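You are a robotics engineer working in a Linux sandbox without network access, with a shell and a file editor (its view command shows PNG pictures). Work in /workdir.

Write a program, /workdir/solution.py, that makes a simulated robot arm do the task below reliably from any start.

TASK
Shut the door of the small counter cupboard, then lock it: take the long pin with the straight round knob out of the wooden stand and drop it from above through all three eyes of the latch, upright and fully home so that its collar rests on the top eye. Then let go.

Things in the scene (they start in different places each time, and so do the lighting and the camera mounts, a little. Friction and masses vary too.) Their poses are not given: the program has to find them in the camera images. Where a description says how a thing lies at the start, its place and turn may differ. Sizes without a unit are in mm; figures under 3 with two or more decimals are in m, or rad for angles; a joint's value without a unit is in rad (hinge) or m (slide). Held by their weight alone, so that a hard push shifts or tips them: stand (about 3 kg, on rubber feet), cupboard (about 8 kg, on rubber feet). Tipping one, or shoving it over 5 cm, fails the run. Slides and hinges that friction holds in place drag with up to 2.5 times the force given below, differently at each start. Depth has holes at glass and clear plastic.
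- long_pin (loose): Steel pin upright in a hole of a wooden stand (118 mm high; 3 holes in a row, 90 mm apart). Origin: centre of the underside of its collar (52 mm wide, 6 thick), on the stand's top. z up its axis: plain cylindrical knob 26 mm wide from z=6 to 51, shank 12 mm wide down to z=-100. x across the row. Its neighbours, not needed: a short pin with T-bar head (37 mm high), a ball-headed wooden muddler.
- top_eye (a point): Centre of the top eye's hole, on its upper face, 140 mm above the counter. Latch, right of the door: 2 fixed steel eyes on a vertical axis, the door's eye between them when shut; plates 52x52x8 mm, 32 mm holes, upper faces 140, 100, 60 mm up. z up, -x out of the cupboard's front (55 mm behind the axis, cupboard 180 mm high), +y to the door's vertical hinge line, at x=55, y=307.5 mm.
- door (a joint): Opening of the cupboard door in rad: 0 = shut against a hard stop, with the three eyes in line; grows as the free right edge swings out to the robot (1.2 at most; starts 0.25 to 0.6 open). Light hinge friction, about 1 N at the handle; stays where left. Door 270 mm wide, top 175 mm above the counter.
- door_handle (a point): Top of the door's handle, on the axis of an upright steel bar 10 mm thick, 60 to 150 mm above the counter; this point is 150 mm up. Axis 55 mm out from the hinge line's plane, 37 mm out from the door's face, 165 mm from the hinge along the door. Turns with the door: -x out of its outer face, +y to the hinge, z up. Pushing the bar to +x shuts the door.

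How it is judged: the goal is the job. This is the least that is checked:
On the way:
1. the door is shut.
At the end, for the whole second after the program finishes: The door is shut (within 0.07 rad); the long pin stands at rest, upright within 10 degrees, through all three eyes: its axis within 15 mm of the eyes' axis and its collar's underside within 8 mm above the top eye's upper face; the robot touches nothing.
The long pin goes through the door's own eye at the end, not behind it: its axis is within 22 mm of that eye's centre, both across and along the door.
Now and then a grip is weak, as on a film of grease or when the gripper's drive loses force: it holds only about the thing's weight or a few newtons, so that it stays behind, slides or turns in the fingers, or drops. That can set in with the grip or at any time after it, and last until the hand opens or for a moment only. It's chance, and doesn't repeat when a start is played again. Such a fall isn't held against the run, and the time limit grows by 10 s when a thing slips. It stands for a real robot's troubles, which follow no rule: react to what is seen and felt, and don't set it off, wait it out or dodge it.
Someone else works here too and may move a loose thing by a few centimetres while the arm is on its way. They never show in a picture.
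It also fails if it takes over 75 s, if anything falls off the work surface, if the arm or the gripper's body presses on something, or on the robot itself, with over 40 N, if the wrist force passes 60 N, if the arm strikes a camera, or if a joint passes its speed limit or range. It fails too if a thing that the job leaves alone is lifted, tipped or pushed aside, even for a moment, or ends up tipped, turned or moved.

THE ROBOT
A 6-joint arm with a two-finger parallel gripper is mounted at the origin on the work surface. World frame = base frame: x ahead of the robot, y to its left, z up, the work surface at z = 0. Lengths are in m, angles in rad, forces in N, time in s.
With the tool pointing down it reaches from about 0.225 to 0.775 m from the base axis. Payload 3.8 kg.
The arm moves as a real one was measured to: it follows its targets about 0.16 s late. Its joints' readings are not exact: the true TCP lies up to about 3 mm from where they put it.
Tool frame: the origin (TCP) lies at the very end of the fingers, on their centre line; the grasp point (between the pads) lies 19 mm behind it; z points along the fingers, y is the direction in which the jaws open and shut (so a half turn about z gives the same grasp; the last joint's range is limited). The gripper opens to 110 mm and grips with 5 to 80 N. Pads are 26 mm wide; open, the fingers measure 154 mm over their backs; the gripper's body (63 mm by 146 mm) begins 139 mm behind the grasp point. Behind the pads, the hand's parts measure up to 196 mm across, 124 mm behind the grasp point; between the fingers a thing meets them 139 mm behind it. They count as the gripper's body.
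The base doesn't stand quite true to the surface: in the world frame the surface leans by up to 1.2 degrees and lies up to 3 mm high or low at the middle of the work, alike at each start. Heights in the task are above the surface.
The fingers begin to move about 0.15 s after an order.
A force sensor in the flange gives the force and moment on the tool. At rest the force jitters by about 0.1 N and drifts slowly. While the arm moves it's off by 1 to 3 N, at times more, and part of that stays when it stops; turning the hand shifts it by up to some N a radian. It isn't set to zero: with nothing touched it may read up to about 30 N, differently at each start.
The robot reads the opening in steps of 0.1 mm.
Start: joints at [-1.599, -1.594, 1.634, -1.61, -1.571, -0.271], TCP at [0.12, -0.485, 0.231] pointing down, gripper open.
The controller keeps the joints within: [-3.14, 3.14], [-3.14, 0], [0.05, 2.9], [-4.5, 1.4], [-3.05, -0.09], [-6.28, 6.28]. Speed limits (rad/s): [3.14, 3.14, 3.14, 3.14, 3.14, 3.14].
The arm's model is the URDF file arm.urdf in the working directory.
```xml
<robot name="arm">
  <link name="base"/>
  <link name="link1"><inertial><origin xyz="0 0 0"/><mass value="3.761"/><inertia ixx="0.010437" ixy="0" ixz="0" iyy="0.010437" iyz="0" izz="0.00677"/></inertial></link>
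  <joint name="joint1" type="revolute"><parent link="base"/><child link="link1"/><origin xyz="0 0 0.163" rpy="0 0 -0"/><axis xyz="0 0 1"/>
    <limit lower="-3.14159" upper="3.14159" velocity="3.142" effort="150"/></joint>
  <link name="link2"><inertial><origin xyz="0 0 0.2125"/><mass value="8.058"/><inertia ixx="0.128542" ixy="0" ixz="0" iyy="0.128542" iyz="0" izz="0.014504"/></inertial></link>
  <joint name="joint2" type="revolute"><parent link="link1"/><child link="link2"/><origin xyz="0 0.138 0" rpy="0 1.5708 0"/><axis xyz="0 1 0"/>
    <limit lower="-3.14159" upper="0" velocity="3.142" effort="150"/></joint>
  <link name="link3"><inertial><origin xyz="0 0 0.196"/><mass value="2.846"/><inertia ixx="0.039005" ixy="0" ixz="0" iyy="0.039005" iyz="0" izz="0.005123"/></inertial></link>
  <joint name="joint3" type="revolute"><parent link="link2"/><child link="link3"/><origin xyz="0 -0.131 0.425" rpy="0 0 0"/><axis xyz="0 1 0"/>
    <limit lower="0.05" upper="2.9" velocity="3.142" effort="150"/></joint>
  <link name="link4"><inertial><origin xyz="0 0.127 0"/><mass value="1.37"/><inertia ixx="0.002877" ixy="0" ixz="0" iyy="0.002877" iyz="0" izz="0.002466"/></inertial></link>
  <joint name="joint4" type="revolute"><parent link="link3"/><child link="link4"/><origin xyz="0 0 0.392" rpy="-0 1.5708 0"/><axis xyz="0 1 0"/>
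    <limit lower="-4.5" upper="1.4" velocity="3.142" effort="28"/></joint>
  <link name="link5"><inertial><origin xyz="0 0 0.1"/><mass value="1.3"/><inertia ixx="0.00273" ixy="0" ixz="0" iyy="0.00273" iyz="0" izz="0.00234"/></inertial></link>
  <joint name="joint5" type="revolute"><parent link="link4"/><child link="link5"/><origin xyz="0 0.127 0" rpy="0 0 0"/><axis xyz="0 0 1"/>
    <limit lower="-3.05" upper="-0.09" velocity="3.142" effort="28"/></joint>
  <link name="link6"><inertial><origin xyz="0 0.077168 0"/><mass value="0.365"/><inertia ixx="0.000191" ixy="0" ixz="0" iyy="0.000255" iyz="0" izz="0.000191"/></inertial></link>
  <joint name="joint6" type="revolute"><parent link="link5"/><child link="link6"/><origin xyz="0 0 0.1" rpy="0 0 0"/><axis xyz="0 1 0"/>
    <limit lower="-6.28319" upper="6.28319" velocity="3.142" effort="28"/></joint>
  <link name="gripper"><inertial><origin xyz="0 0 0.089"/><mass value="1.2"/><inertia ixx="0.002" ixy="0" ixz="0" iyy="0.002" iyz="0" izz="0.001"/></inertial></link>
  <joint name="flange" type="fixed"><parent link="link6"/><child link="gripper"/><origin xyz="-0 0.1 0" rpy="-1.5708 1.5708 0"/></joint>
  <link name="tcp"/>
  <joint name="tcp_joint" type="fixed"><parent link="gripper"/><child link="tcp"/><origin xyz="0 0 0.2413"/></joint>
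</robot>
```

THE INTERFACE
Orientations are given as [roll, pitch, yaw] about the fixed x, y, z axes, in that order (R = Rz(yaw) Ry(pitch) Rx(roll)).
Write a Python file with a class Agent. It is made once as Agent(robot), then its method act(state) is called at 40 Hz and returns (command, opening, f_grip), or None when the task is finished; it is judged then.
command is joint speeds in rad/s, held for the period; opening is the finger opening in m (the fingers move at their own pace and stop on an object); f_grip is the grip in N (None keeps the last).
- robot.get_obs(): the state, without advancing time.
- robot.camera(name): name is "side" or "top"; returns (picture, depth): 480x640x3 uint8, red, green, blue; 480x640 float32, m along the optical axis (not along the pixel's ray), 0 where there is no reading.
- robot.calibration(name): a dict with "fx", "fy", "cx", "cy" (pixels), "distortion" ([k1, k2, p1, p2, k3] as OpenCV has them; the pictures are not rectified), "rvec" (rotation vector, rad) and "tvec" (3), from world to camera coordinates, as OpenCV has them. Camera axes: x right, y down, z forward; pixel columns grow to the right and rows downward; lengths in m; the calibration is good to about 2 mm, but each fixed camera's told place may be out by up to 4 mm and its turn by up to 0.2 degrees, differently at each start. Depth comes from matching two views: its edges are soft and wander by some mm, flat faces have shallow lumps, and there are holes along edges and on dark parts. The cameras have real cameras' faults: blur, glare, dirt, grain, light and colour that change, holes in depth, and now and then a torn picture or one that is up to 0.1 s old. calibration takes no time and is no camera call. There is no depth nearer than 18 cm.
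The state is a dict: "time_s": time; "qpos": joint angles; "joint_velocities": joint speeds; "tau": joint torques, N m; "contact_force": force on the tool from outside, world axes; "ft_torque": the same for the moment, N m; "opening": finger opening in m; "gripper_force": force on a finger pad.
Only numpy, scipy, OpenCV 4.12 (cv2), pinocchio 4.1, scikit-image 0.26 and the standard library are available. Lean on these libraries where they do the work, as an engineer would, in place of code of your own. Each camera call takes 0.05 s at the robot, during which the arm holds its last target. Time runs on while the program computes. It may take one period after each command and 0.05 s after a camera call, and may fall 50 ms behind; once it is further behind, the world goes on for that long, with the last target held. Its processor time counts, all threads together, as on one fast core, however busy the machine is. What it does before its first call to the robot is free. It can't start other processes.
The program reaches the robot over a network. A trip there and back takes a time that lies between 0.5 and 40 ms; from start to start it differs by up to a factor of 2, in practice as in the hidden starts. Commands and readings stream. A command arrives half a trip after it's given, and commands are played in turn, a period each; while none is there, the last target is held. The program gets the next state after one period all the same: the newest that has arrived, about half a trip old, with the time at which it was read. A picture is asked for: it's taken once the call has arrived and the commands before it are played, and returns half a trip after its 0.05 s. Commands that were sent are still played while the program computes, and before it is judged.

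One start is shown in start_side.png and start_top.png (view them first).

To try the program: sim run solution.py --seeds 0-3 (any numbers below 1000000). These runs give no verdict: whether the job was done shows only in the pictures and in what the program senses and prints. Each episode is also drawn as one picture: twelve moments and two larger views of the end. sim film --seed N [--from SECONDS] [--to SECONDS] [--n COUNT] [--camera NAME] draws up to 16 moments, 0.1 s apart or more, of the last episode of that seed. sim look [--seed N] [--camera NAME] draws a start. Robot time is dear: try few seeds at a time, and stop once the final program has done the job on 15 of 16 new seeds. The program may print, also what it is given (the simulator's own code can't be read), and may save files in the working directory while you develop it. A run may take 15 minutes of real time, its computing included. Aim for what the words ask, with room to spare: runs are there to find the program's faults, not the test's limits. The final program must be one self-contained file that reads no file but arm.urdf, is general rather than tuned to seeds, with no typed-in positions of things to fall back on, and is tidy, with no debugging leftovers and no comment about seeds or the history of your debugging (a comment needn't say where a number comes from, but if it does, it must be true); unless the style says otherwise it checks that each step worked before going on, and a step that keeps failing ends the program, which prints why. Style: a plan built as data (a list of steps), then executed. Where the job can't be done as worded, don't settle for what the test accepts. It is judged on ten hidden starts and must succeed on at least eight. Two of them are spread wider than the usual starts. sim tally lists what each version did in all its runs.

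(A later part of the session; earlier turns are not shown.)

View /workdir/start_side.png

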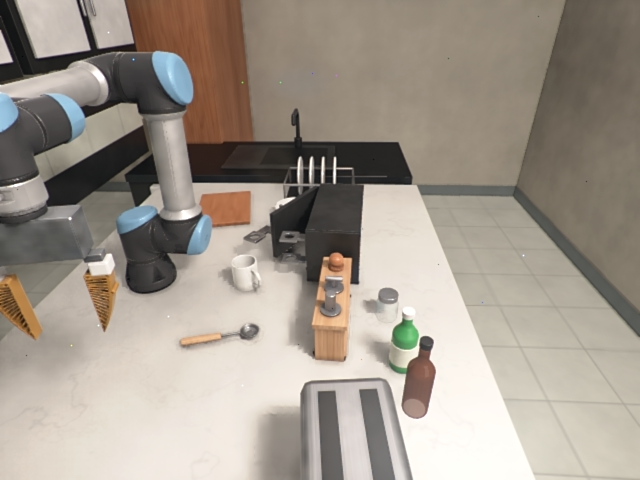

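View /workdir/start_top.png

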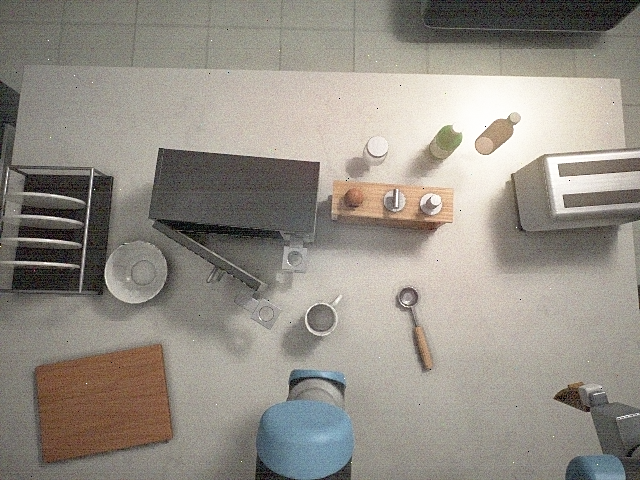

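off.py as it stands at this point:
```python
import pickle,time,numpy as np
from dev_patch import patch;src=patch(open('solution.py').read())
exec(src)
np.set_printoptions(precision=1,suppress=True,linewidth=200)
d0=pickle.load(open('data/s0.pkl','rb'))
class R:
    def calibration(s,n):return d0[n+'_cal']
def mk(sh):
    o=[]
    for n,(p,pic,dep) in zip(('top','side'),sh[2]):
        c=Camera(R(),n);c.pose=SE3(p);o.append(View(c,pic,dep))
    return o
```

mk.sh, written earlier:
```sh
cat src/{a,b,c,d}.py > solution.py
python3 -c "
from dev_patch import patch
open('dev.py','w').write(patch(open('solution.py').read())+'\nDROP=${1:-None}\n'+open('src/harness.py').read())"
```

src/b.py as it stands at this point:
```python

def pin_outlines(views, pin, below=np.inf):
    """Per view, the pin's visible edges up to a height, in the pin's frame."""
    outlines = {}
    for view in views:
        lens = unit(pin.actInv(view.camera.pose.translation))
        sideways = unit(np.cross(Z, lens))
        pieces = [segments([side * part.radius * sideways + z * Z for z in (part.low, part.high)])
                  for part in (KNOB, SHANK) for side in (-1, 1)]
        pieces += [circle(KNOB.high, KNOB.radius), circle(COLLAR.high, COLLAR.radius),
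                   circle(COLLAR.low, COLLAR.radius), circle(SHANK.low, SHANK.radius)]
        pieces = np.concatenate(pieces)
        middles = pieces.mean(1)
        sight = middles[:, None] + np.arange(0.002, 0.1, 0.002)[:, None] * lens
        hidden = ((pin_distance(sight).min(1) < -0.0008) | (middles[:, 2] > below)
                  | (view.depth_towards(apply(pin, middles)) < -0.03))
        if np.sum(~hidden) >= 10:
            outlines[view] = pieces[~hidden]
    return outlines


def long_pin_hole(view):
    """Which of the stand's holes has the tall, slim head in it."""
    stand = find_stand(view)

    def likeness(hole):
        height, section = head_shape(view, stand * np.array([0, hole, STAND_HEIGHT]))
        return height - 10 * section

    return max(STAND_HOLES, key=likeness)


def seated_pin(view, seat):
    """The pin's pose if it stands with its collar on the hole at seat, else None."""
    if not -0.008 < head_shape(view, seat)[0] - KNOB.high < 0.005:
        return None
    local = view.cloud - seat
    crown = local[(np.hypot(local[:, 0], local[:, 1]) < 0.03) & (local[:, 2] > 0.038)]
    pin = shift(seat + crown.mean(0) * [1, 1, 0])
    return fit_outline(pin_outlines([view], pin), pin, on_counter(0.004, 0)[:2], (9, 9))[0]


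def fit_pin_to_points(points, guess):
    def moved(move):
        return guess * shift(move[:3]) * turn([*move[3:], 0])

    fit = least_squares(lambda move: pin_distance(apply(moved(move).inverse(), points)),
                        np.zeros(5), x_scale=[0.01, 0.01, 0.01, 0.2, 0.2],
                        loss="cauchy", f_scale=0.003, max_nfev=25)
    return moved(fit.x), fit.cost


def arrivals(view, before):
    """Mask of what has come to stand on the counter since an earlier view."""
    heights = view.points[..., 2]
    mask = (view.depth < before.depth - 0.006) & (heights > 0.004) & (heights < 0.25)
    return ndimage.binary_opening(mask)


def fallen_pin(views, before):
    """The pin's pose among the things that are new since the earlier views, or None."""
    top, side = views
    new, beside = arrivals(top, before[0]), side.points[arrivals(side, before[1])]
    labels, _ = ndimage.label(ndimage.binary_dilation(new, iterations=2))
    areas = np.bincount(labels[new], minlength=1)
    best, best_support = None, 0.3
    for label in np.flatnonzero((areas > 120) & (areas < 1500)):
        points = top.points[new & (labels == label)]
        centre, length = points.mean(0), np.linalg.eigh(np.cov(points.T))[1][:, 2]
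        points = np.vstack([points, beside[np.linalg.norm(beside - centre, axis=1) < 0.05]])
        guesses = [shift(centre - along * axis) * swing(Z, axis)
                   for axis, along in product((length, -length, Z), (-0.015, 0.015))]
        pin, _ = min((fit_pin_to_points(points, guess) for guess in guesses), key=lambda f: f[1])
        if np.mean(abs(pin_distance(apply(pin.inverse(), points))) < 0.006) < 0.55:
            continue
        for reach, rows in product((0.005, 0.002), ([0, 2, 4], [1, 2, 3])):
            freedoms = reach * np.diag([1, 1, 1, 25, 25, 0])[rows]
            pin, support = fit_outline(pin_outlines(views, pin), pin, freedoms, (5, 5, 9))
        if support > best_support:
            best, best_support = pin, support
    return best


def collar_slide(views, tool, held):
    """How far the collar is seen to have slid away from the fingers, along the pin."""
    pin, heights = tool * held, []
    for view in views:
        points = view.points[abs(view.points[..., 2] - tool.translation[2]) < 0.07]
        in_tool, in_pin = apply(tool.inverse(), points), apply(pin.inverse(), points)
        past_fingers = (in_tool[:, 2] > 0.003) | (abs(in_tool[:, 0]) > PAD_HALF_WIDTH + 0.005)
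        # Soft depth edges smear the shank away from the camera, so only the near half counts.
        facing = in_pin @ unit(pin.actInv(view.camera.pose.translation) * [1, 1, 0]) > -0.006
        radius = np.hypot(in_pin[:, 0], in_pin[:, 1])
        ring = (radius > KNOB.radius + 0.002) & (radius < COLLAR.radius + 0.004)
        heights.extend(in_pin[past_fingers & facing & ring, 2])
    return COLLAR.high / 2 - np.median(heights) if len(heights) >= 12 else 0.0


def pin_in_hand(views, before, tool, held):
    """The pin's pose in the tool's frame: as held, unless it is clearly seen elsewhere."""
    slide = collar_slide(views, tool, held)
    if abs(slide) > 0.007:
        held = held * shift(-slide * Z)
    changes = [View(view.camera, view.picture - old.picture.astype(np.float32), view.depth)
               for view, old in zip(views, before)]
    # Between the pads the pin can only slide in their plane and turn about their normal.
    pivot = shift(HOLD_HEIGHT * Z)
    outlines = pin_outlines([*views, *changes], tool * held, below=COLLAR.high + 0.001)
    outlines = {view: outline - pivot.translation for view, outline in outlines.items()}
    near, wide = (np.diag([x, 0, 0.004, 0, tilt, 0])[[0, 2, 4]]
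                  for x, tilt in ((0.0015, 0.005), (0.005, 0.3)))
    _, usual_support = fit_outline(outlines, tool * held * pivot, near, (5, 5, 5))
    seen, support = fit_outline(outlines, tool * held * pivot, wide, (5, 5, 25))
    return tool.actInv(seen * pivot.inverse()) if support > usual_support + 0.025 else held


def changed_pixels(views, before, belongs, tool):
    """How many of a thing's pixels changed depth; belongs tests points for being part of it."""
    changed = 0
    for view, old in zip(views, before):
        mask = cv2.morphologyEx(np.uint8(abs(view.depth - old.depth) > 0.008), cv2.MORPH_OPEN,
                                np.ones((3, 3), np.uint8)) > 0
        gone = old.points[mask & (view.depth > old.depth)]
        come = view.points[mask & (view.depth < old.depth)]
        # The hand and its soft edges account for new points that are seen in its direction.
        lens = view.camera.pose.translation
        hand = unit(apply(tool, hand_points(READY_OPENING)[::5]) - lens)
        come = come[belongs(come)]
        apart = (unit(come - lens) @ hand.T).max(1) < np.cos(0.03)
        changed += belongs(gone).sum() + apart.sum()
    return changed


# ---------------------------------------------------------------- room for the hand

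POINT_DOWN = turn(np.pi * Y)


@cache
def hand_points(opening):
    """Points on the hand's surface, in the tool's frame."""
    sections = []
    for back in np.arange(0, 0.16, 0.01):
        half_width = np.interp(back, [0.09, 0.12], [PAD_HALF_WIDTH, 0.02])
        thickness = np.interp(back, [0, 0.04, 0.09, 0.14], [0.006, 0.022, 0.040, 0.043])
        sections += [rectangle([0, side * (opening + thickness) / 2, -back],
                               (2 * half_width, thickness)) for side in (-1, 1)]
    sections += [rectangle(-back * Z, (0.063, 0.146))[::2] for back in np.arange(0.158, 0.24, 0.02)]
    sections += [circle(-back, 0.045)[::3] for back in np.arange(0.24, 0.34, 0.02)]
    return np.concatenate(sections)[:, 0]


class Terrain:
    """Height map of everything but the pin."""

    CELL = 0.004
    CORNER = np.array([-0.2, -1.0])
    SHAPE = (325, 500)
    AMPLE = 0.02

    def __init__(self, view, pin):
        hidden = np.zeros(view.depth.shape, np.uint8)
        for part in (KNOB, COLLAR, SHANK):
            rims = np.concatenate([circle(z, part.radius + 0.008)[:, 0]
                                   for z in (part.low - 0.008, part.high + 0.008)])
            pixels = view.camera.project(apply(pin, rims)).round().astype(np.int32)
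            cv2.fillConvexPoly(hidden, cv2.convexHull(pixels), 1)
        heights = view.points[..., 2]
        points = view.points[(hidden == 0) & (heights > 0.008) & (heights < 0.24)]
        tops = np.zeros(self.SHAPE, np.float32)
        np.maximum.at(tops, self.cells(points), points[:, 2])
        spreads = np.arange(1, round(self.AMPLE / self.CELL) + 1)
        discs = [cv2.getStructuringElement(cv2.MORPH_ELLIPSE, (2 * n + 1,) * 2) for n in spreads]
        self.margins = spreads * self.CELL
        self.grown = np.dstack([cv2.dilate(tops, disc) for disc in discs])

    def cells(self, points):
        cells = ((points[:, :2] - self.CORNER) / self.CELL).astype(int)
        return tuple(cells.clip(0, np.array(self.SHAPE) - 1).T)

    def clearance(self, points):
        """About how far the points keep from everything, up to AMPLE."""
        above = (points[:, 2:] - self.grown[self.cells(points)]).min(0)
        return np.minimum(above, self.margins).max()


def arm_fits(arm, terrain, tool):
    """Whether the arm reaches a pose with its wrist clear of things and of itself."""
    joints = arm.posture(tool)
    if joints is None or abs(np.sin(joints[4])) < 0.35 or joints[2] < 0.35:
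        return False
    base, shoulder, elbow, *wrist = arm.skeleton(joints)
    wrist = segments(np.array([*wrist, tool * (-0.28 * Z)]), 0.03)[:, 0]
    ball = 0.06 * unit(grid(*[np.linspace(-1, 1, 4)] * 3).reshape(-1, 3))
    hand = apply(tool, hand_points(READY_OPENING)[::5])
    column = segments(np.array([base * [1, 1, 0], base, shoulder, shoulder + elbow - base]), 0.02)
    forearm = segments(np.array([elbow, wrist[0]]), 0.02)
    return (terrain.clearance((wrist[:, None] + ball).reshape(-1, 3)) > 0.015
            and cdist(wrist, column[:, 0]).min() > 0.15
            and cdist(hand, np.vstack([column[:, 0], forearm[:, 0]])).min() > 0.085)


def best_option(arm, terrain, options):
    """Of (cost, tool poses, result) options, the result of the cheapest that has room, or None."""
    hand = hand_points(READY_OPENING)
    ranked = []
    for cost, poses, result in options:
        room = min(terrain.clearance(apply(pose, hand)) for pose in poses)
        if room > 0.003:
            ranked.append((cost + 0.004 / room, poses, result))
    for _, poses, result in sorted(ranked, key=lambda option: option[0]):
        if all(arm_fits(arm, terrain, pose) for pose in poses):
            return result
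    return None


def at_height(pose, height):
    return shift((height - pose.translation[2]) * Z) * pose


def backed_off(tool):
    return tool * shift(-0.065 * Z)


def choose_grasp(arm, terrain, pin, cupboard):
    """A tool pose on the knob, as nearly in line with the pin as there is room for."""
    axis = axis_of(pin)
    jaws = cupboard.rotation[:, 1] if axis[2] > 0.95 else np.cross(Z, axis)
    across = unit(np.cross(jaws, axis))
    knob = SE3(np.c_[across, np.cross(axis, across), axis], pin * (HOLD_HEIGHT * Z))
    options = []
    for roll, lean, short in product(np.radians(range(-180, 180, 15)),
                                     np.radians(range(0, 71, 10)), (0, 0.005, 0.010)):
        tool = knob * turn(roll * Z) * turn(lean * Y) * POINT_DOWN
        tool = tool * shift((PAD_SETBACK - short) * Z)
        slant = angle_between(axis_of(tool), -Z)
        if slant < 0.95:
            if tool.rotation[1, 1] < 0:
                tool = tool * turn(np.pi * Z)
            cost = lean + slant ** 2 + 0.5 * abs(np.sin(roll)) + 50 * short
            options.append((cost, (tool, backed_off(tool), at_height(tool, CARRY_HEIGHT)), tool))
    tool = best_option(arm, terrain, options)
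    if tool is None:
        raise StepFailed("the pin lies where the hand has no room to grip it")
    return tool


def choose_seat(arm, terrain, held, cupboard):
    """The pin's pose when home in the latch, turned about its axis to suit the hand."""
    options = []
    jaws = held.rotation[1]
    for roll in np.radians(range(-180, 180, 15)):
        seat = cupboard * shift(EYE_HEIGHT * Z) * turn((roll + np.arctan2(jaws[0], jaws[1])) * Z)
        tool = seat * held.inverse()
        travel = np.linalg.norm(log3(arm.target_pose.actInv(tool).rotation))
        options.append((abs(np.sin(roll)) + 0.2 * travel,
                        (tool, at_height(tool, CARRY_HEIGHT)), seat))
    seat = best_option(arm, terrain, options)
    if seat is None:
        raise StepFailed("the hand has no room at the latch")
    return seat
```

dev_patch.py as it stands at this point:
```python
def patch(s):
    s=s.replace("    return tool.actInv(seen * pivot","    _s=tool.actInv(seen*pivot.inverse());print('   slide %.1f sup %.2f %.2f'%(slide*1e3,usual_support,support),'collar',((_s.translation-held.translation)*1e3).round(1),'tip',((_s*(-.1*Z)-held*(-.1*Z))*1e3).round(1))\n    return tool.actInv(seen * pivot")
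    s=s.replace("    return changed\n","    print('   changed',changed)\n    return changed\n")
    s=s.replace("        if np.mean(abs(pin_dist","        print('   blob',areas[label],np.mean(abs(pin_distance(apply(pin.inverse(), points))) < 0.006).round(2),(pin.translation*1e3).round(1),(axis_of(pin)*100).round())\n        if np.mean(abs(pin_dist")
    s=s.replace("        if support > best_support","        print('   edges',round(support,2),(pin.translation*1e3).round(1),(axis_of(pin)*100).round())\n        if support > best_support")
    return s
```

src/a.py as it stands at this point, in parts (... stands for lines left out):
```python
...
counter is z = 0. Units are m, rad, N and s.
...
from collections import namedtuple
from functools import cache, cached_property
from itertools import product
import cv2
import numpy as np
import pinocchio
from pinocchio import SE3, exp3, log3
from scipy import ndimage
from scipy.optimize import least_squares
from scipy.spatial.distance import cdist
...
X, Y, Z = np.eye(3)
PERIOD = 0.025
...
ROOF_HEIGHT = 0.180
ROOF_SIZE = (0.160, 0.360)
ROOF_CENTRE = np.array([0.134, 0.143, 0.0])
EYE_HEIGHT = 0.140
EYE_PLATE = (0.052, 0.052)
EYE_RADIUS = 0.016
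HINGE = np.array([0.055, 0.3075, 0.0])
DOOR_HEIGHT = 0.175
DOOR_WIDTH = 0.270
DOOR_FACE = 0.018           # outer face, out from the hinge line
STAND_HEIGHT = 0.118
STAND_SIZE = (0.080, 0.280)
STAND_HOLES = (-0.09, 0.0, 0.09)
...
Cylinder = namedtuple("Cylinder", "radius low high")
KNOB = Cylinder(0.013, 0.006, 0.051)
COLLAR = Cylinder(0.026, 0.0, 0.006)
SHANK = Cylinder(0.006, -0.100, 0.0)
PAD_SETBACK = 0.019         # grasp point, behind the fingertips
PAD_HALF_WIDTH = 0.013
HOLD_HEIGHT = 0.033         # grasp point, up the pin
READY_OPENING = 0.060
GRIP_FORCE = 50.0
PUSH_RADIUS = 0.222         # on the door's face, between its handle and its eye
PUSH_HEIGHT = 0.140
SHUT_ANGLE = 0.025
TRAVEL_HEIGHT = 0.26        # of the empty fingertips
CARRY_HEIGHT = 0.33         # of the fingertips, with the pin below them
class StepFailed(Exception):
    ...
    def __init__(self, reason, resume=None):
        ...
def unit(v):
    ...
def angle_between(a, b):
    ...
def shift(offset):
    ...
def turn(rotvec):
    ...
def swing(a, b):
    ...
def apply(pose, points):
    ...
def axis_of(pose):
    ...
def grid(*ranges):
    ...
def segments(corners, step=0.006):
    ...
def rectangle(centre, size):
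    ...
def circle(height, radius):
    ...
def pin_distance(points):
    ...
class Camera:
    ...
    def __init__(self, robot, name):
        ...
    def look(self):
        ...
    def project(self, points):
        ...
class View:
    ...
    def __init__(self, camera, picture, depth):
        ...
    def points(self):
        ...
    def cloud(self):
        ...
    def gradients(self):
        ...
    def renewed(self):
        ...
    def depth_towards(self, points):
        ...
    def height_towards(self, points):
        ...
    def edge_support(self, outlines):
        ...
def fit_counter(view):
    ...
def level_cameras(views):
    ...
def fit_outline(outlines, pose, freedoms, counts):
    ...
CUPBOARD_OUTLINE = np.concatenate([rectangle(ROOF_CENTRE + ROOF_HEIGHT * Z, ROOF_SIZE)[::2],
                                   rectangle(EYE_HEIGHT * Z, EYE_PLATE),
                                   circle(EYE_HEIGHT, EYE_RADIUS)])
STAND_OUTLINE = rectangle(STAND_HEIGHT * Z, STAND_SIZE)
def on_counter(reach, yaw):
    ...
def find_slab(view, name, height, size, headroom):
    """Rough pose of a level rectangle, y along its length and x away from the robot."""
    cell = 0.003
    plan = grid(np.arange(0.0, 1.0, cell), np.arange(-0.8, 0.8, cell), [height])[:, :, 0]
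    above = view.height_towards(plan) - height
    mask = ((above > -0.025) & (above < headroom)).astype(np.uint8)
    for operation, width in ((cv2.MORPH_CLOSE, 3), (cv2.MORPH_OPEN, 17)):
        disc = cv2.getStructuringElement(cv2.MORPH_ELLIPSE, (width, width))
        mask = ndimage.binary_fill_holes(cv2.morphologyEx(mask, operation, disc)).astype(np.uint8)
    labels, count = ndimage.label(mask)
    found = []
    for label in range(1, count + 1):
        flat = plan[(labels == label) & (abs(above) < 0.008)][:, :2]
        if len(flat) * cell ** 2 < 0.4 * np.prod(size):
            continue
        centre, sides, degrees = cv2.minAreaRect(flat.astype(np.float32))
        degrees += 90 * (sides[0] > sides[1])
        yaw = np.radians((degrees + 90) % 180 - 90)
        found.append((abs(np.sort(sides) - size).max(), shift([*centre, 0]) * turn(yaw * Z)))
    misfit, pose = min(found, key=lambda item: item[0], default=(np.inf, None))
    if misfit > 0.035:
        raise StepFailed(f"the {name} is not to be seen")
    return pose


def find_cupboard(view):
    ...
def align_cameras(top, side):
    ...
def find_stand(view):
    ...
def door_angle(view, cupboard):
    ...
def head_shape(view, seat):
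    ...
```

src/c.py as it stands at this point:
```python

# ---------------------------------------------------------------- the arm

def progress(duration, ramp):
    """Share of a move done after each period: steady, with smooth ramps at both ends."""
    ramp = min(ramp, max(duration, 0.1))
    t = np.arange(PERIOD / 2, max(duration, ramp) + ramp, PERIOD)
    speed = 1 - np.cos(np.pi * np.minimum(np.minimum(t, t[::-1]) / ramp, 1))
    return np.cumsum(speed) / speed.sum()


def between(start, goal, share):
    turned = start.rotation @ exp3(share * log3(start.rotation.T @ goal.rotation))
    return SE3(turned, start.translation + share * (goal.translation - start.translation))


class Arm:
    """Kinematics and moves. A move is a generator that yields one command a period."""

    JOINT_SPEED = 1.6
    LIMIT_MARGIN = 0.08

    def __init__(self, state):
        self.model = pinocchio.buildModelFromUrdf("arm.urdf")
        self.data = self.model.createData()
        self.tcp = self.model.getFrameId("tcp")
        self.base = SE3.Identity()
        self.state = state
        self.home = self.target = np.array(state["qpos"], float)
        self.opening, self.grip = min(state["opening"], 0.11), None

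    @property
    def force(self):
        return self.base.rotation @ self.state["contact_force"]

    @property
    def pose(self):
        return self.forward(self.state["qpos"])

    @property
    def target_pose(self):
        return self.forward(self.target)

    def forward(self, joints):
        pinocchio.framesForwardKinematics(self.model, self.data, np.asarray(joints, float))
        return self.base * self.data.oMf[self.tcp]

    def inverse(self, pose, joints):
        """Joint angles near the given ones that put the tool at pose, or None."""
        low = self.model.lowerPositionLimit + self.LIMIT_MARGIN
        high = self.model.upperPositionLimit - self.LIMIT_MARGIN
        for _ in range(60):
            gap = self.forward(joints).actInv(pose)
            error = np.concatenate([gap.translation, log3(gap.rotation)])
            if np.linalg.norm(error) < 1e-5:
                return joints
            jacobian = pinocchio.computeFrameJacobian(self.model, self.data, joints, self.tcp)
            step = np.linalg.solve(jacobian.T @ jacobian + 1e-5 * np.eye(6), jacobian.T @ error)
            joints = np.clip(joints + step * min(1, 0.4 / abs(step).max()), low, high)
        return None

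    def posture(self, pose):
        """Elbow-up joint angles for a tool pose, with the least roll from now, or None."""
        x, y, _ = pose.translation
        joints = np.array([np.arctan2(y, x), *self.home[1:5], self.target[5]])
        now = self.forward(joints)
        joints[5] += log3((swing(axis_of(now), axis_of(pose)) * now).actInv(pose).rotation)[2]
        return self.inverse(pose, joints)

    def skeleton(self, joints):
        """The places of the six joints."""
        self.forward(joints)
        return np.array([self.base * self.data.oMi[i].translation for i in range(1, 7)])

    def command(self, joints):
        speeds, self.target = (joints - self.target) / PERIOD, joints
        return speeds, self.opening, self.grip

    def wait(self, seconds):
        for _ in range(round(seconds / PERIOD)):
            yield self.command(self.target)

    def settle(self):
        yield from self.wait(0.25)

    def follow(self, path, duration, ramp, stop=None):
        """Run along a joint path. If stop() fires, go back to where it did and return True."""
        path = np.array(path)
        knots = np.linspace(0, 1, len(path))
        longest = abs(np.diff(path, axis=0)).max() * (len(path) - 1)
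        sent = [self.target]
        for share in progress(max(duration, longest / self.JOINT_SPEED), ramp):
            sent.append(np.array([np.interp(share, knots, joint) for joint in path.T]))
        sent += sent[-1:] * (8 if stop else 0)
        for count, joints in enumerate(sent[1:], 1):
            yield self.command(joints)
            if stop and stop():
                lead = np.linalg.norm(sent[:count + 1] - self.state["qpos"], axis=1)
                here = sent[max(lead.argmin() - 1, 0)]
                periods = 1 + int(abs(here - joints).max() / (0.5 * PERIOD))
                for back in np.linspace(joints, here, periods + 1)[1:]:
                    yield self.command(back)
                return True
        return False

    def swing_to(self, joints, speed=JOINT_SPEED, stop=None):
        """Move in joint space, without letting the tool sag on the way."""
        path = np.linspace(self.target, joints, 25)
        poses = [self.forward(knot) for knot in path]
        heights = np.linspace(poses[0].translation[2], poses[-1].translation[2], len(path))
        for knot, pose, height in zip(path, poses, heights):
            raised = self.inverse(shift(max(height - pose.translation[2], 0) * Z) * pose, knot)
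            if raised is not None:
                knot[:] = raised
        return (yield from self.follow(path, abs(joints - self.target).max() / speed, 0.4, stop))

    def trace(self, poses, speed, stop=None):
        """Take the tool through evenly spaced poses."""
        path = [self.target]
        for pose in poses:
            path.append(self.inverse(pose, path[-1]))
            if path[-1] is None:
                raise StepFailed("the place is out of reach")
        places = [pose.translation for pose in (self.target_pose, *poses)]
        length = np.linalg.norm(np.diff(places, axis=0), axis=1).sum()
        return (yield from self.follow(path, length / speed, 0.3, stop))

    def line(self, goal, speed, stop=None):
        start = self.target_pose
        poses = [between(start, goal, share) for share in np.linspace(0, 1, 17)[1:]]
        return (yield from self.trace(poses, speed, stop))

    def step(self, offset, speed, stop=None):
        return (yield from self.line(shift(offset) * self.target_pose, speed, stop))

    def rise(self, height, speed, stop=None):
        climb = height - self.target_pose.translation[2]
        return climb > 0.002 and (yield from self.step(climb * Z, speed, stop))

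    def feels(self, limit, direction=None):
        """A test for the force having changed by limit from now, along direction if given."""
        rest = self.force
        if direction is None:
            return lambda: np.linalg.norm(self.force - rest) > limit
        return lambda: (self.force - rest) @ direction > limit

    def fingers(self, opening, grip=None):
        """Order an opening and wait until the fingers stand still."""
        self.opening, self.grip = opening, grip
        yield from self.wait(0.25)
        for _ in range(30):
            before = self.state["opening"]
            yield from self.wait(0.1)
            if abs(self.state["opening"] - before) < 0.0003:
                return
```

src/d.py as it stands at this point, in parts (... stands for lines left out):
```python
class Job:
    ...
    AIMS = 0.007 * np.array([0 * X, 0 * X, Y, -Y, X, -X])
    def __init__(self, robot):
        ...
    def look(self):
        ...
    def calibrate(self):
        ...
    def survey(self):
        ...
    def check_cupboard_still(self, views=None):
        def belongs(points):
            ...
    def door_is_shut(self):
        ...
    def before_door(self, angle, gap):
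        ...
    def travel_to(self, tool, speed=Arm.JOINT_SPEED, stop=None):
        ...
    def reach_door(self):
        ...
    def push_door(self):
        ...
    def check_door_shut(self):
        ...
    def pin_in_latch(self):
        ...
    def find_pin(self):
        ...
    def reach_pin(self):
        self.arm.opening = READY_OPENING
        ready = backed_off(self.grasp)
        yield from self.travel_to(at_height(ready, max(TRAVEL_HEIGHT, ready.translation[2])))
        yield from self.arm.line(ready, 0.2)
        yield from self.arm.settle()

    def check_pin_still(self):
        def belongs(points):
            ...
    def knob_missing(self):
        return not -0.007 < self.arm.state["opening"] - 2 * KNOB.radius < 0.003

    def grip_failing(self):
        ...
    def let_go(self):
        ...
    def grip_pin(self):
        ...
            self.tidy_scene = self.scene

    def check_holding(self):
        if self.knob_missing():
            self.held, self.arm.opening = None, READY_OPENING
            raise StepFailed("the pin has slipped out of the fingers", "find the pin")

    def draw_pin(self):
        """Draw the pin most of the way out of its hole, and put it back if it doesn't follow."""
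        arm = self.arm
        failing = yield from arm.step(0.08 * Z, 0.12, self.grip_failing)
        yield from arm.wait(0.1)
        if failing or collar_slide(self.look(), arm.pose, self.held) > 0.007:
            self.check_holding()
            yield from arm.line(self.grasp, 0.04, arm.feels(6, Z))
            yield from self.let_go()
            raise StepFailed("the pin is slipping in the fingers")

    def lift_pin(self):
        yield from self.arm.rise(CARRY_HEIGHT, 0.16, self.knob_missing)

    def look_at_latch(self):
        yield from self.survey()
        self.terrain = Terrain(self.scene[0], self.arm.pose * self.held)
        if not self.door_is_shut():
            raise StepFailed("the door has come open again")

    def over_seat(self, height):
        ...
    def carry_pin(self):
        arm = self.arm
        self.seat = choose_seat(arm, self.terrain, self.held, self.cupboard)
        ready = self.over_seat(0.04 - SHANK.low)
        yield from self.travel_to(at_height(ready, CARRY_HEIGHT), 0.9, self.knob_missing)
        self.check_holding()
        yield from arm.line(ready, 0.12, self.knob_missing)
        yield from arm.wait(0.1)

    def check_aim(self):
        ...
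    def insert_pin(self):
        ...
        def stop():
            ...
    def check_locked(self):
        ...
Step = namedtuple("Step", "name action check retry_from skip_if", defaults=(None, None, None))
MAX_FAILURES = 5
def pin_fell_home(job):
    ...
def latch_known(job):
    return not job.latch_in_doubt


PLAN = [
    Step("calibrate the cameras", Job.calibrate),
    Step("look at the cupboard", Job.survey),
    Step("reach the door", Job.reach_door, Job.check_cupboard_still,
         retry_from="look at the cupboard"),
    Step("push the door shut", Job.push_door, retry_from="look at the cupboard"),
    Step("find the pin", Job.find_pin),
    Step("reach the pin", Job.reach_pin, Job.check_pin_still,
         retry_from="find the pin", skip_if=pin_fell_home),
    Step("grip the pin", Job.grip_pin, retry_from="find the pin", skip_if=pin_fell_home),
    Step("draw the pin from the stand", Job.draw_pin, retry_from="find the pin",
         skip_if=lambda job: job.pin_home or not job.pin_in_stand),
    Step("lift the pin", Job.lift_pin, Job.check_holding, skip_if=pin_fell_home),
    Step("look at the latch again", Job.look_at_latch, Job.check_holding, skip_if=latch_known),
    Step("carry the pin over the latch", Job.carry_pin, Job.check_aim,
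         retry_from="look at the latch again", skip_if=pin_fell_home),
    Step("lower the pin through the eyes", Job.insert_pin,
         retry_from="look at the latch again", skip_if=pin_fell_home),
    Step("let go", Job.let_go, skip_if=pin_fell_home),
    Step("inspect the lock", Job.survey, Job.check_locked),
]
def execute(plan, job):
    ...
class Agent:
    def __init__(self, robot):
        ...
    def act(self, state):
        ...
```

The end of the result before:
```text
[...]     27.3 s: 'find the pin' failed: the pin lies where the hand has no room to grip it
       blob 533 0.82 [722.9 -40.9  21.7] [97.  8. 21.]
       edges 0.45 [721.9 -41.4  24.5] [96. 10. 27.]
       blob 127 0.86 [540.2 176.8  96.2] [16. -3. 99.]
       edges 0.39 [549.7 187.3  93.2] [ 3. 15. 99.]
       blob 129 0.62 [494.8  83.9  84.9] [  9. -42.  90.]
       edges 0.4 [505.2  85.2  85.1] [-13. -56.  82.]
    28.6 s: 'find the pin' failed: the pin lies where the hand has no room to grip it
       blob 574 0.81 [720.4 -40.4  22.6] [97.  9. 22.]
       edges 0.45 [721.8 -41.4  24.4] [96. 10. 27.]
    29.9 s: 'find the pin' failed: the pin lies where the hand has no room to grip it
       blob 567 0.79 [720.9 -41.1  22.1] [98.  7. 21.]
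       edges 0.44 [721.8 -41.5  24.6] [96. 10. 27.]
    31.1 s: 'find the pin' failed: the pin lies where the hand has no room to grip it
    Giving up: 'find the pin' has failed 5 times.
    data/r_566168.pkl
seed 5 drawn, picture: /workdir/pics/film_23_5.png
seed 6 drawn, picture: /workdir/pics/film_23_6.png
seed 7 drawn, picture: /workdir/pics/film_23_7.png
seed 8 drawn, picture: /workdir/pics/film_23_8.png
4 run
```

```bash
cd /workdir; cat > t6.py <<'E'
from off import *
log,sh=pickle.load(open('data/r_149434.pkl','rb'))
for l in log[::2]:
    if 19.4<l[1]<20.8 or 28<l[1]<29.4:print(l[0],round(l[1],2),np.array(l[2:5])*1e3,np.array(l[8:11]),l[11],round(l[12],1))
o=[]
for s in sh:
    if s[0] in('find the pin','reach the pin','draw the pin from the stand'):
        c=[]
        for v in mk(s):
            u=v.camera.project(np.array([[.452,-.343,.14]]))[0];c.append(cv2.resize(cv2.getRectSubPix(v.picture,(80,90),(float(u[0]),float(u[1]-10)))[...,::-1],None,fx=4,fy=4,interpolation=2))
        o.append(np.vstack(c))
log,sh=pickle.load(open('data/r_566168.pkl','rb'))
b=cv2.resize(np.hstack([v.picture[...,::-1] for v in mk(sh[-1])]),(1600,600))
cv2.imwrite('pics/o.png',np.vstack([np.hstack(o[:5]),b]))
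E
python3 t6.py
```

View /workdir/pics/o.png

View /workdir/pics/film_23_6.png

```text
grip the pin 19.44 [ 457.5 -343.7  132.9] [-9.8  5.   1.7] 0.06 0.0
grip the pin 19.49 [ 457.5 -343.7  132.5] [-10.    5.    1.4] 0.06 0.0
grip the pin 19.54 [ 457.5 -343.7  132.2] [-10.    5.1   1.3] 0.06 0.0
grip the pin 19.59 [ 457.5 -343.8  132.1] [-9.8  4.9  1.2] 0.06 0.0
grip the pin 19.64 [ 457.5 -343.8  132.1] [-10.    5.1   1.2] 0.06 0.0
grip the pin 19.69 [ 457.5 -343.8  132. ] [-10.2   4.9   1.2] 0.06 0.0
grip the pin 19.74 [ 457.5 -343.8  132. ] [-10.1   4.9   1.4] 0.06 0.0
grip the pin 19.79 [ 457.5 -343.8  132. ] [-9.8  5.   1.4] 0.06 0.0
grip the pin 19.84 [ 457.5 -343.8  132. ] [-10.    5.2   1.5] 0.059500000000000004 0.0
grip the pin 19.89 [ 457.5 -343.8  132. ] [-10.    4.9   1.4] 0.048375 0.0
grip the pin 19.94 [ 457.5 -343.7  132. ] [-10.2  12.5   4.6] 0.030875 3.2
grip the pin 19.99 [ 457.5 -343.8  132.1] [-9.1  5.9 -0.1] 0.024125 10.0
grip the pin 20.04 [ 457.5 -343.8  132. ] [-10.1   5.5   1.2] 0.024125 10.0
grip the pin 20.09 [ 457.5 -343.8  132. ] [-10.1   5.5   0.8] 0.024125 10.0
grip the pin 20.14 [ 457.5 -343.8  132. ] [-10.1   5.9   1.3] 0.023 50.2
grip the pin 20.19 [ 457.5 -343.8  132. ] [-10.2   5.5   1. ] 0.023375 15.4
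grip the pin 20.24 [ 457.5 -343.8  132. ] [-10.1   5.4   1.4] 0.024375 7.4
grip the pin 20.29 [ 457.5 -343.8  132. ] [-10.4   5.5   1.4] 0.0245 6.7
grip the pin 20.34 [ 457.5 -343.8  132. ] [-10.2   5.8   1.2] 0.0245 6.7
grip the pin 20.39 [ 457.5 -343.8  132. ] [-10.4   5.7   1.4] 0.0245 6.6
grip the pin 20.44 [ 457.5 -343.8  132. ] [-10.1   5.7   1.3] 0.0245 6.6
grip the pin 20.49 [ 457.5 -343.8  132. ] [-10.2   5.8   1.5] 0.0245 6.6
grip the pin 20.54 [ 457.5 -343.8  132. ] [-10.4   5.5   1.4] 0.0245 6.6
grip the pin 20.59 [ 457.5 -343.8  132. ] [-10.    5.9   1.4] 0.0245 6.6
grip the pin 20.64 [ 457.5 -343.8  132. ] [-10.3   5.7   1.2] 0.025125 3.0
grip the pin 20.69 [ 457.5 -343.8  132. ] [-10.1   5.7   1.4] 0.036125 0.0
grip the pin 20.74 [ 457.5 -343.8  132. ] [-10.    5.9   1.2] 0.05075 0.0
grip the pin 20.79 [ 457.5 -343.8  132. ] [-10.3   5.9   1.3] 0.05675 0.0
grip the pin 28.02 [ 457.4 -347.8  132.6] [-9.6  5.4  0.9] 0.06 0.0
grip the pin 28.07 [ 457.4 -347.8  132.3] [-10.1   5.1   1. ] 0.06 0.0
grip the pin 28.12 [ 457.4 -347.8  132.2] [-10.4   4.9   1.2] 0.06 0.0
grip the pin 28.18 [ 457.4 -347.8  132.1] [-10.2   5.    1.7] 0.06 0.0
grip the pin 28.23 [ 457.4 -347.8  132. ] [-10.    5.1   1.2] 0.06 0.0
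grip the pin 28.27 [ 457.4 -347.8  132. ] [-10.3   5.3   1.5] 0.06 0.0
grip the pin 28.32 [ 457.4 -347.8  132. ] [-10.    5.4   1.4] 0.06 0.0
grip the pin 28.38 [ 457.4 -347.8  132. ] [-10.2   5.1   1.4] 0.06 0.0
grip the pin 28.43 [ 457.4 -347.8  132. ] [-10.    5.5   1.1] 0.05525 0.0
grip the pin 28.48 [ 457.4 -347.8  132. ] [-9.9  5.1  1.4] 0.040125 0.0
grip the pin 28.52 [ 457.4 -347.6  132. ] [-12.4   7.9   4. ] 0.024 10.5
grip the pin 28.57 [ 457.3 -347.5  132. ] [-11.7   8.2   3.5] 0.024125 10.0
grip the pin 28.62 [ 457.3 -347.5  132. ] [-11.8   7.8   3.3] 0.024125 10.0
grip the pin 28.68 [ 457.3 -347.5  132. ] [-11.6   7.7   3.2] 0.024125 10.0
grip the pin 28.73 [ 457.3 -347.5  132. ] [-12.    8.3   3.6] 0.021500000000000002 50.0
grip the pin 28.77 [ 457.3 -347.5  132. ] [-11.7   8.1   3.4] 0.021500000000000002 50.0
grip the pin 28.82 [ 457.3 -347.5  132. ] [-11.8   8.1   3.4] 0.021500000000000002 50.0
grip the pin 28.88 [ 457.3 -347.5  132. ] [-12.    8.    3.3] 0.021500000000000002 50.0
grip the pin 28.93 [ 457.3 -347.5  132. ] [-11.8   8.1   3.5] 0.021500000000000002 50.0
grip the pin 28.98 [ 457.3 -347.5  132. ] [-11.8   8.3   3.4] 0.021500000000000002 50.0
draw the pin from the stand 29.02 [ 457.3 -347.5  132. ] [-11.9   8.5   3.5] 0.021500000000000002 50.0
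draw the pin from the stand 29.07 [ 457.3 -347.5  132. ] [-11.8   8.2   3.7] 0.021500000000000002 50.0
draw the pin from the stand 29.12 [ 457.3 -347.5  132. ] [-11.8   8.1   3.3] 0.021500000000000002 50.0
draw the pin from the stand 29.18 [ 457.3 -347.4  132. ] [-11.2   7.5   1.2] 0.021500000000000002 50.0
draw the pin from the stand 29.23 [ 457.2 -347.3  132.3] [-10.2   6.1  -2.5] 0.021500000000000002 50.0
draw the pin from the stand 29.27 [ 457.2 -347.3  133.3] [-11.2   5.9  -3.1] 0.021500000000000002 50.0
draw the pin from the stand 29.32 [ 457.2 -347.3  135.5] [-10.3   7.   -3.6] 0.021500000000000002 50.0
draw the pin from the stand 29.38 [ 457.2 -347.3  138.9] [-10.4   6.7  -3. ] 0.021500000000000002 50.0
```

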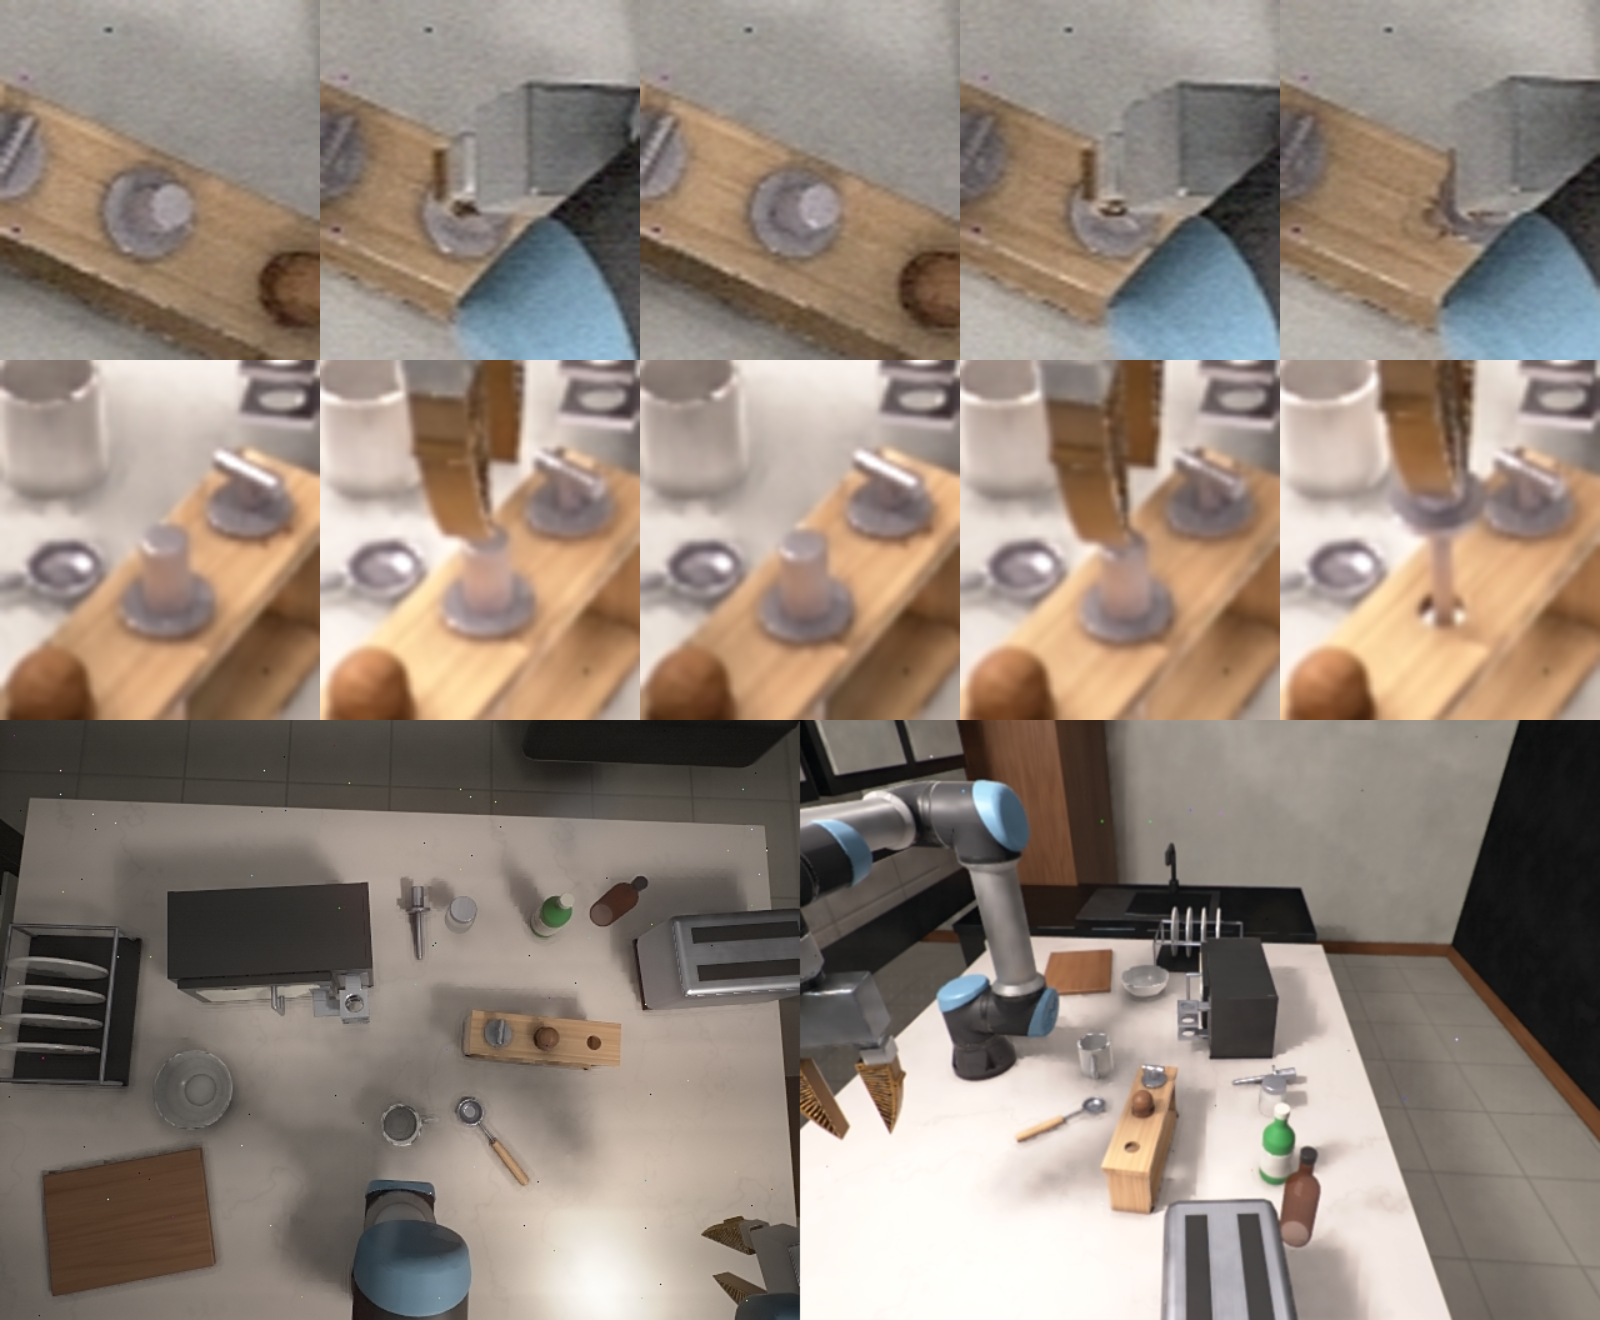

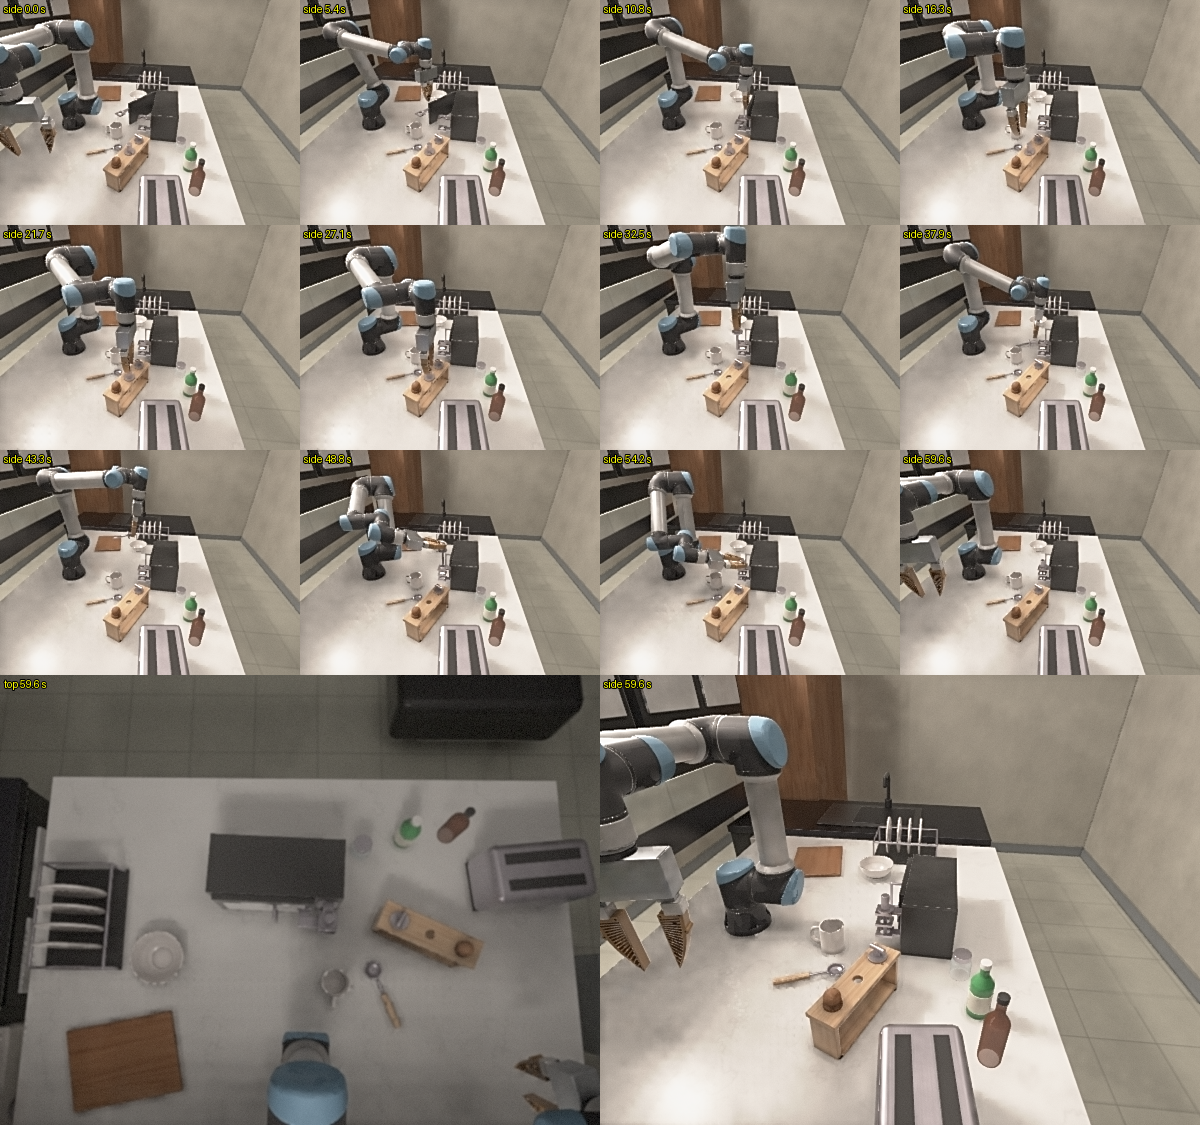

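```bash
cd /workdir; python3 - <<'E'
def edit(f,*prs):
    s=open(f).read()
    for a,b in prs:
        assert a in s,a
        s=s.replace(a,b)
    open(f,'w').write(s)
s=open('src/b.py').read()
a=s.index("def collar_slide");b=s.index("def pin_in_hand")
s=s[:a]+'''def collar_slide(side, tool, held):
    """How far the side view shows the collar to have slid away from the fingers."""
    pin = tool * held
    points = side.points[abs(side.points[..., 2] - tool.translation[2]) < 0.07]
    in_tool, in_pin = apply(tool.inverse(), points), apply(pin.inverse(), points)
    past_fingers = (in_tool[:, 2] > 0.003) | (abs(in_tool[:, 0]) > PAD_HALF_WIDTH + 0.005)
    # Soft depth edges smear the shank away from the camera, so only the near half counts.
    facing = in_pin @ unit(pin.actInv(side.camera.pose.translation) * [1, 1, 0]) > -0.006
    radius = np.hypot(in_pin[:, 0], in_pin[:, 1])
    ring = (radius > KNOB.radius + 0.002) & (radius < COLLAR.radius + 0.004)
    heights = in_pin[past_fingers & facing & ring, 2]
    return COLLAR.high / 2 - np.median(heights) if len(heights) >= 12 else 0.0


'''+s[b:]
a=s.index("        if np.mean(abs(pin_dist");b=s.index("def collar_slide")
s=s[:a]+'''        on_pin = abs(pin_distance(apply(pin.inverse(), points))) < 0.006
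        if on_pin.mean() > 0.55:
            found.append((on_pin.sum() - (~on_pin).sum(), pin))
    if not found:
        return None
    _, pin = max(found, key=lambda item: item[0])
    for reach, rows in product((0.005, 0.002), ([0, 2, 4], [1, 2, 3])):
        freedoms = reach * np.diag([1, 1, 1, 25, 25, 0])[rows]
        pin, support = fit_outline(pin_outlines(views, pin), pin, freedoms, (5, 5, 9))
    return pin if support > 0.25 else None


'''+s[b:]
open('src/b.py','w').write(s)
edit('src/b.py',("    best, best_support = None, 0.3\n","    found = []\n"),
("collar_slide(views, tool","collar_slide(views[1], tool"),
("    mask = (view.depth < before.depth - 0.006) &","    nearest = cv2.erode(np.nan_to_num(before.depth, nan=9.0), np.ones((3, 3), np.uint8))\n    mask = (view.depth < nearest - 0.004) &"),
("range(0, 71, 10)","range(0, 91, 10)"),
("def backed_off",'''def aloft(tool, height):
    """The pose to travel from: higher if the wrist hangs low, drawn in if far out."""
    sag = 0.13 * (1 + axis_of(tool)[2])
    outwards = tool.translation * [1, 1, 0]
    excess = max(np.linalg.norm(outwards) - 0.73, 0)
    return shift(-2 * excess * unit(outwards)) * at_height(tool, max(height, TRAVEL_HEIGHT + sag))


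def backed_off'''),
("(tool, backed_off(tool), at_height(tool, CARRY_HEIGHT)), tool)","tool, tool)"),
("""0.2 * travel,
                        (tool, at_height(tool, CARRY_HEIGHT)), seat))""","0.2 * travel, tool, seat))"),
("(cost, tool poses, result)","(cost, tool pose, result)"),
("    for cost, poses, result in options:\n","    for cost, tool, result in options:\n        poses = (tool, backed_off(tool), aloft(tool, CARRY_HEIGHT))\n"),
("KNOB.high < 0.005","KNOB.high < 0.006"))
edit('src/a.py',("""        flat = plan[(labels == label) & (abs(above) < 0.008)][:, :2]""","""        flat = plan[(labels == label) & level][:, :2]"""),
("    found = []\n","    level = ndimage.binary_opening(abs(above) < 0.009, np.ones((4, 4)))\n    found = []\n"))
s=open('src/c.py').read();a=s.index("    def rise");b=s.index("    def feels")
s=s[:a]+'''    def rise(self, height, speed, stop=None):
        """Go up to a pose to travel from, vertically until clear of the stand's holes."""
        start = self.target_pose
        goal = aloft(start, height)
        climb = goal.translation - start.translation
        if climb[2] < 0.002:
            return False
        poses = [shift(climb * [share ** 4, share ** 4, share]) * start
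                 for share in np.linspace(0, 1, 17)[1:]]
        return (yield from self.trace(poses, speed, stop))

'''.replace("vertically until clear of the stand's holes","leaving any sideways part till late")+s[b:];open('src/c.py','w').write(s)
s=open('src/d.py').read();a=s.index("    def draw_pin");b=s.index("    def look_at_latch")
s=s[:a]+'''    def put_back(self):
        """Return a badly held pin to where it was gripped."""
        self.check_holding()
        yield from self.arm.line(self.grasp, 0.035, self.arm.feels(6, Z))
        yield from self.let_go()
        raise StepFailed("the grip is too weak to carry the pin")

    def draw_pin(self):
        """Draw the pin most of the way out of its hole, and see that it follows the hand."""
        arm = self.arm
        failing = yield from arm.step(0.08 * Z, 0.12, self.grip_failing)
        yield from arm.wait(0.1)
        if failing or collar_slide(self.cameras[1].look(), arm.pose, self.held) > 0.007:
            yield from self.put_back()

    def lift_pin(self):
        if (yield from self.arm.rise(CARRY_HEIGHT, 0.16, self.grip_failing)):
            yield from self.arm.settle()
            yield from self.put_back()

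'''+s[b:];open('src/d.py','w').write(s)
edit('src/d.py',("not -0.007 <","not -0.010 <"),
("self.travel_to(at_height(ready, max(TRAVEL_HEIGHT, ready.translation[2])))","self.travel_to(aloft(ready, ready.translation[2]))"),
("self.travel_to(at_height(ready, CARRY_HEIGHT)","self.travel_to(aloft(ready, CARRY_HEIGHT)"),
("Job.lift_pin, Job.check_holding, skip_if",'Job.lift_pin, retry_from="find the pin", skip_if'),
("Job.insert_pin,","Job.insert_pin, Job.check_cupboard_still,"))
s=open('dev_patch.py').read().split('\n')
s[3]='''    s=s.replace("        if on_pin.mean()","        print('   blob',areas[label],on_pin.mean().round(2),(pin.translation*1e3).round(1),(axis_of(pin)*100).round())\\n        if on_pin.mean()")''';del s[4]
open('dev_patch.py','w').write('\n'.join(s))
E
bash mk.sh; cat > t7.py <<'E'
from off import *
import glob
for f in sorted(glob.glob('data/r_*')):
    log,sh=pickle.load(open(f,'rb'));F=[s for s in sh if s[0]=='find the pin'];ref=mk(F[0]);print(f,long_pin_hole(ref[0]),find_stand(ref[0]).translation*1e3,find_cupboard(ref[0]).translation*1e3)
    for s in F[1:3]:
        v=mk(s);t=time.process_time();p=fallen_pin(v,ref)
        if p is None:print('  none');continue
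        arm=Arm(d0['st']);cup=find_cupboard(v[0]);T=Terrain(v[0],p)
        try:
            g=choose_grasp(arm,T,p,cup);arm.target=arm.posture(g);h=g.actInv(p);print('  ',axis_of(h),arm.target,arm.posture(choose_seat(arm,T,h,cup)*h.inverse()),time.process_time()-t)
        except StepFailed as e:print('  ',e)
E
python3 t7.py
```

```text
data/r_149434.pkl 0.0 [ 452.7 -341.3    0. ] [484.1 -64.9   0. ]
   blob 161 0.4 [ 107.3 -583.5   59.6] [-18. -43. -88.]
  none
   blob 603 0.87 [369.7  86.9  19.9] [96. 19. 21.]
   [-0.9 -0.  -0.5] [-0.  -1.4  2.  -1.8 -1.6 -0.2] [-1.1 -1.9  2.5 -2.1 -0.5 -1.7] 0.8568746109999998
data/r_216403.pkl -0.09 [ 489. -185.    0.] [451.  122.8   0. ]
data/r_36919.pkl 0.0 [ 415.8 -141.3    0. ] [497.7  34.7   0. ]
data/r_393975.pkl -0.09 [ 556.4 -272.6    0. ] [492.3 -23.    0. ]
   blob 336 0.92 [491.8 -18.6 141.5] [-12.   5.  99.]
   [-0.  0. -1.] [-0.4 -1.6  1.8 -1.8 -1.5 -0.3] [-0.3 -1.6  1.8 -1.8 -1.6 -0.3] 1.0928852720000002
data/r_475335.pkl 0.0 [ 450.  -382.9    0. ] [472.2 -45.1   0. ]
data/r_566168.pkl -0.09 [ 455.4 -275.8    0. ] [508.5  78.9   0. ]
   blob 507 0.87 [722.5 -38.4  22. ] [97.  9. 20.]
   [-1.  -0.  -0.2] [-0.2 -0.9  1.3 -2.  -1.5 -0.4] [-0.8 -1.4  2.1 -1.2 -0.4 -2.7] 1.121498751999999
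   blob 510 0.85 [722.3 -40.7  21.8] [98.  8. 20.]
   [-1.  -0.  -0.2] [-0.2 -0.9  1.4 -2.1 -1.5 -0.3] [-0.8 -1.4  2.1 -1.2 -0.4 -2.7] 1.0020535299999995
data/r_614714.pkl -0.09 [ 553.2 -242.3    0. ] [507.9 127.2   0. ]
   blob 577 0.88 [455.2  -8.   21.1] [-18.  96.  22.]
   [ 0.9  0.  -0.5] [-0.  -1.5  2.2 -2.3 -1.9  1.4] [-0.7 -1.7  2.4 -2.1 -0.5  1.5] 1.0923332020000007
data/r_917638.pkl -0.09 [ 605.8 -180.3    0. ] [485.9  52.9   0. ]
```

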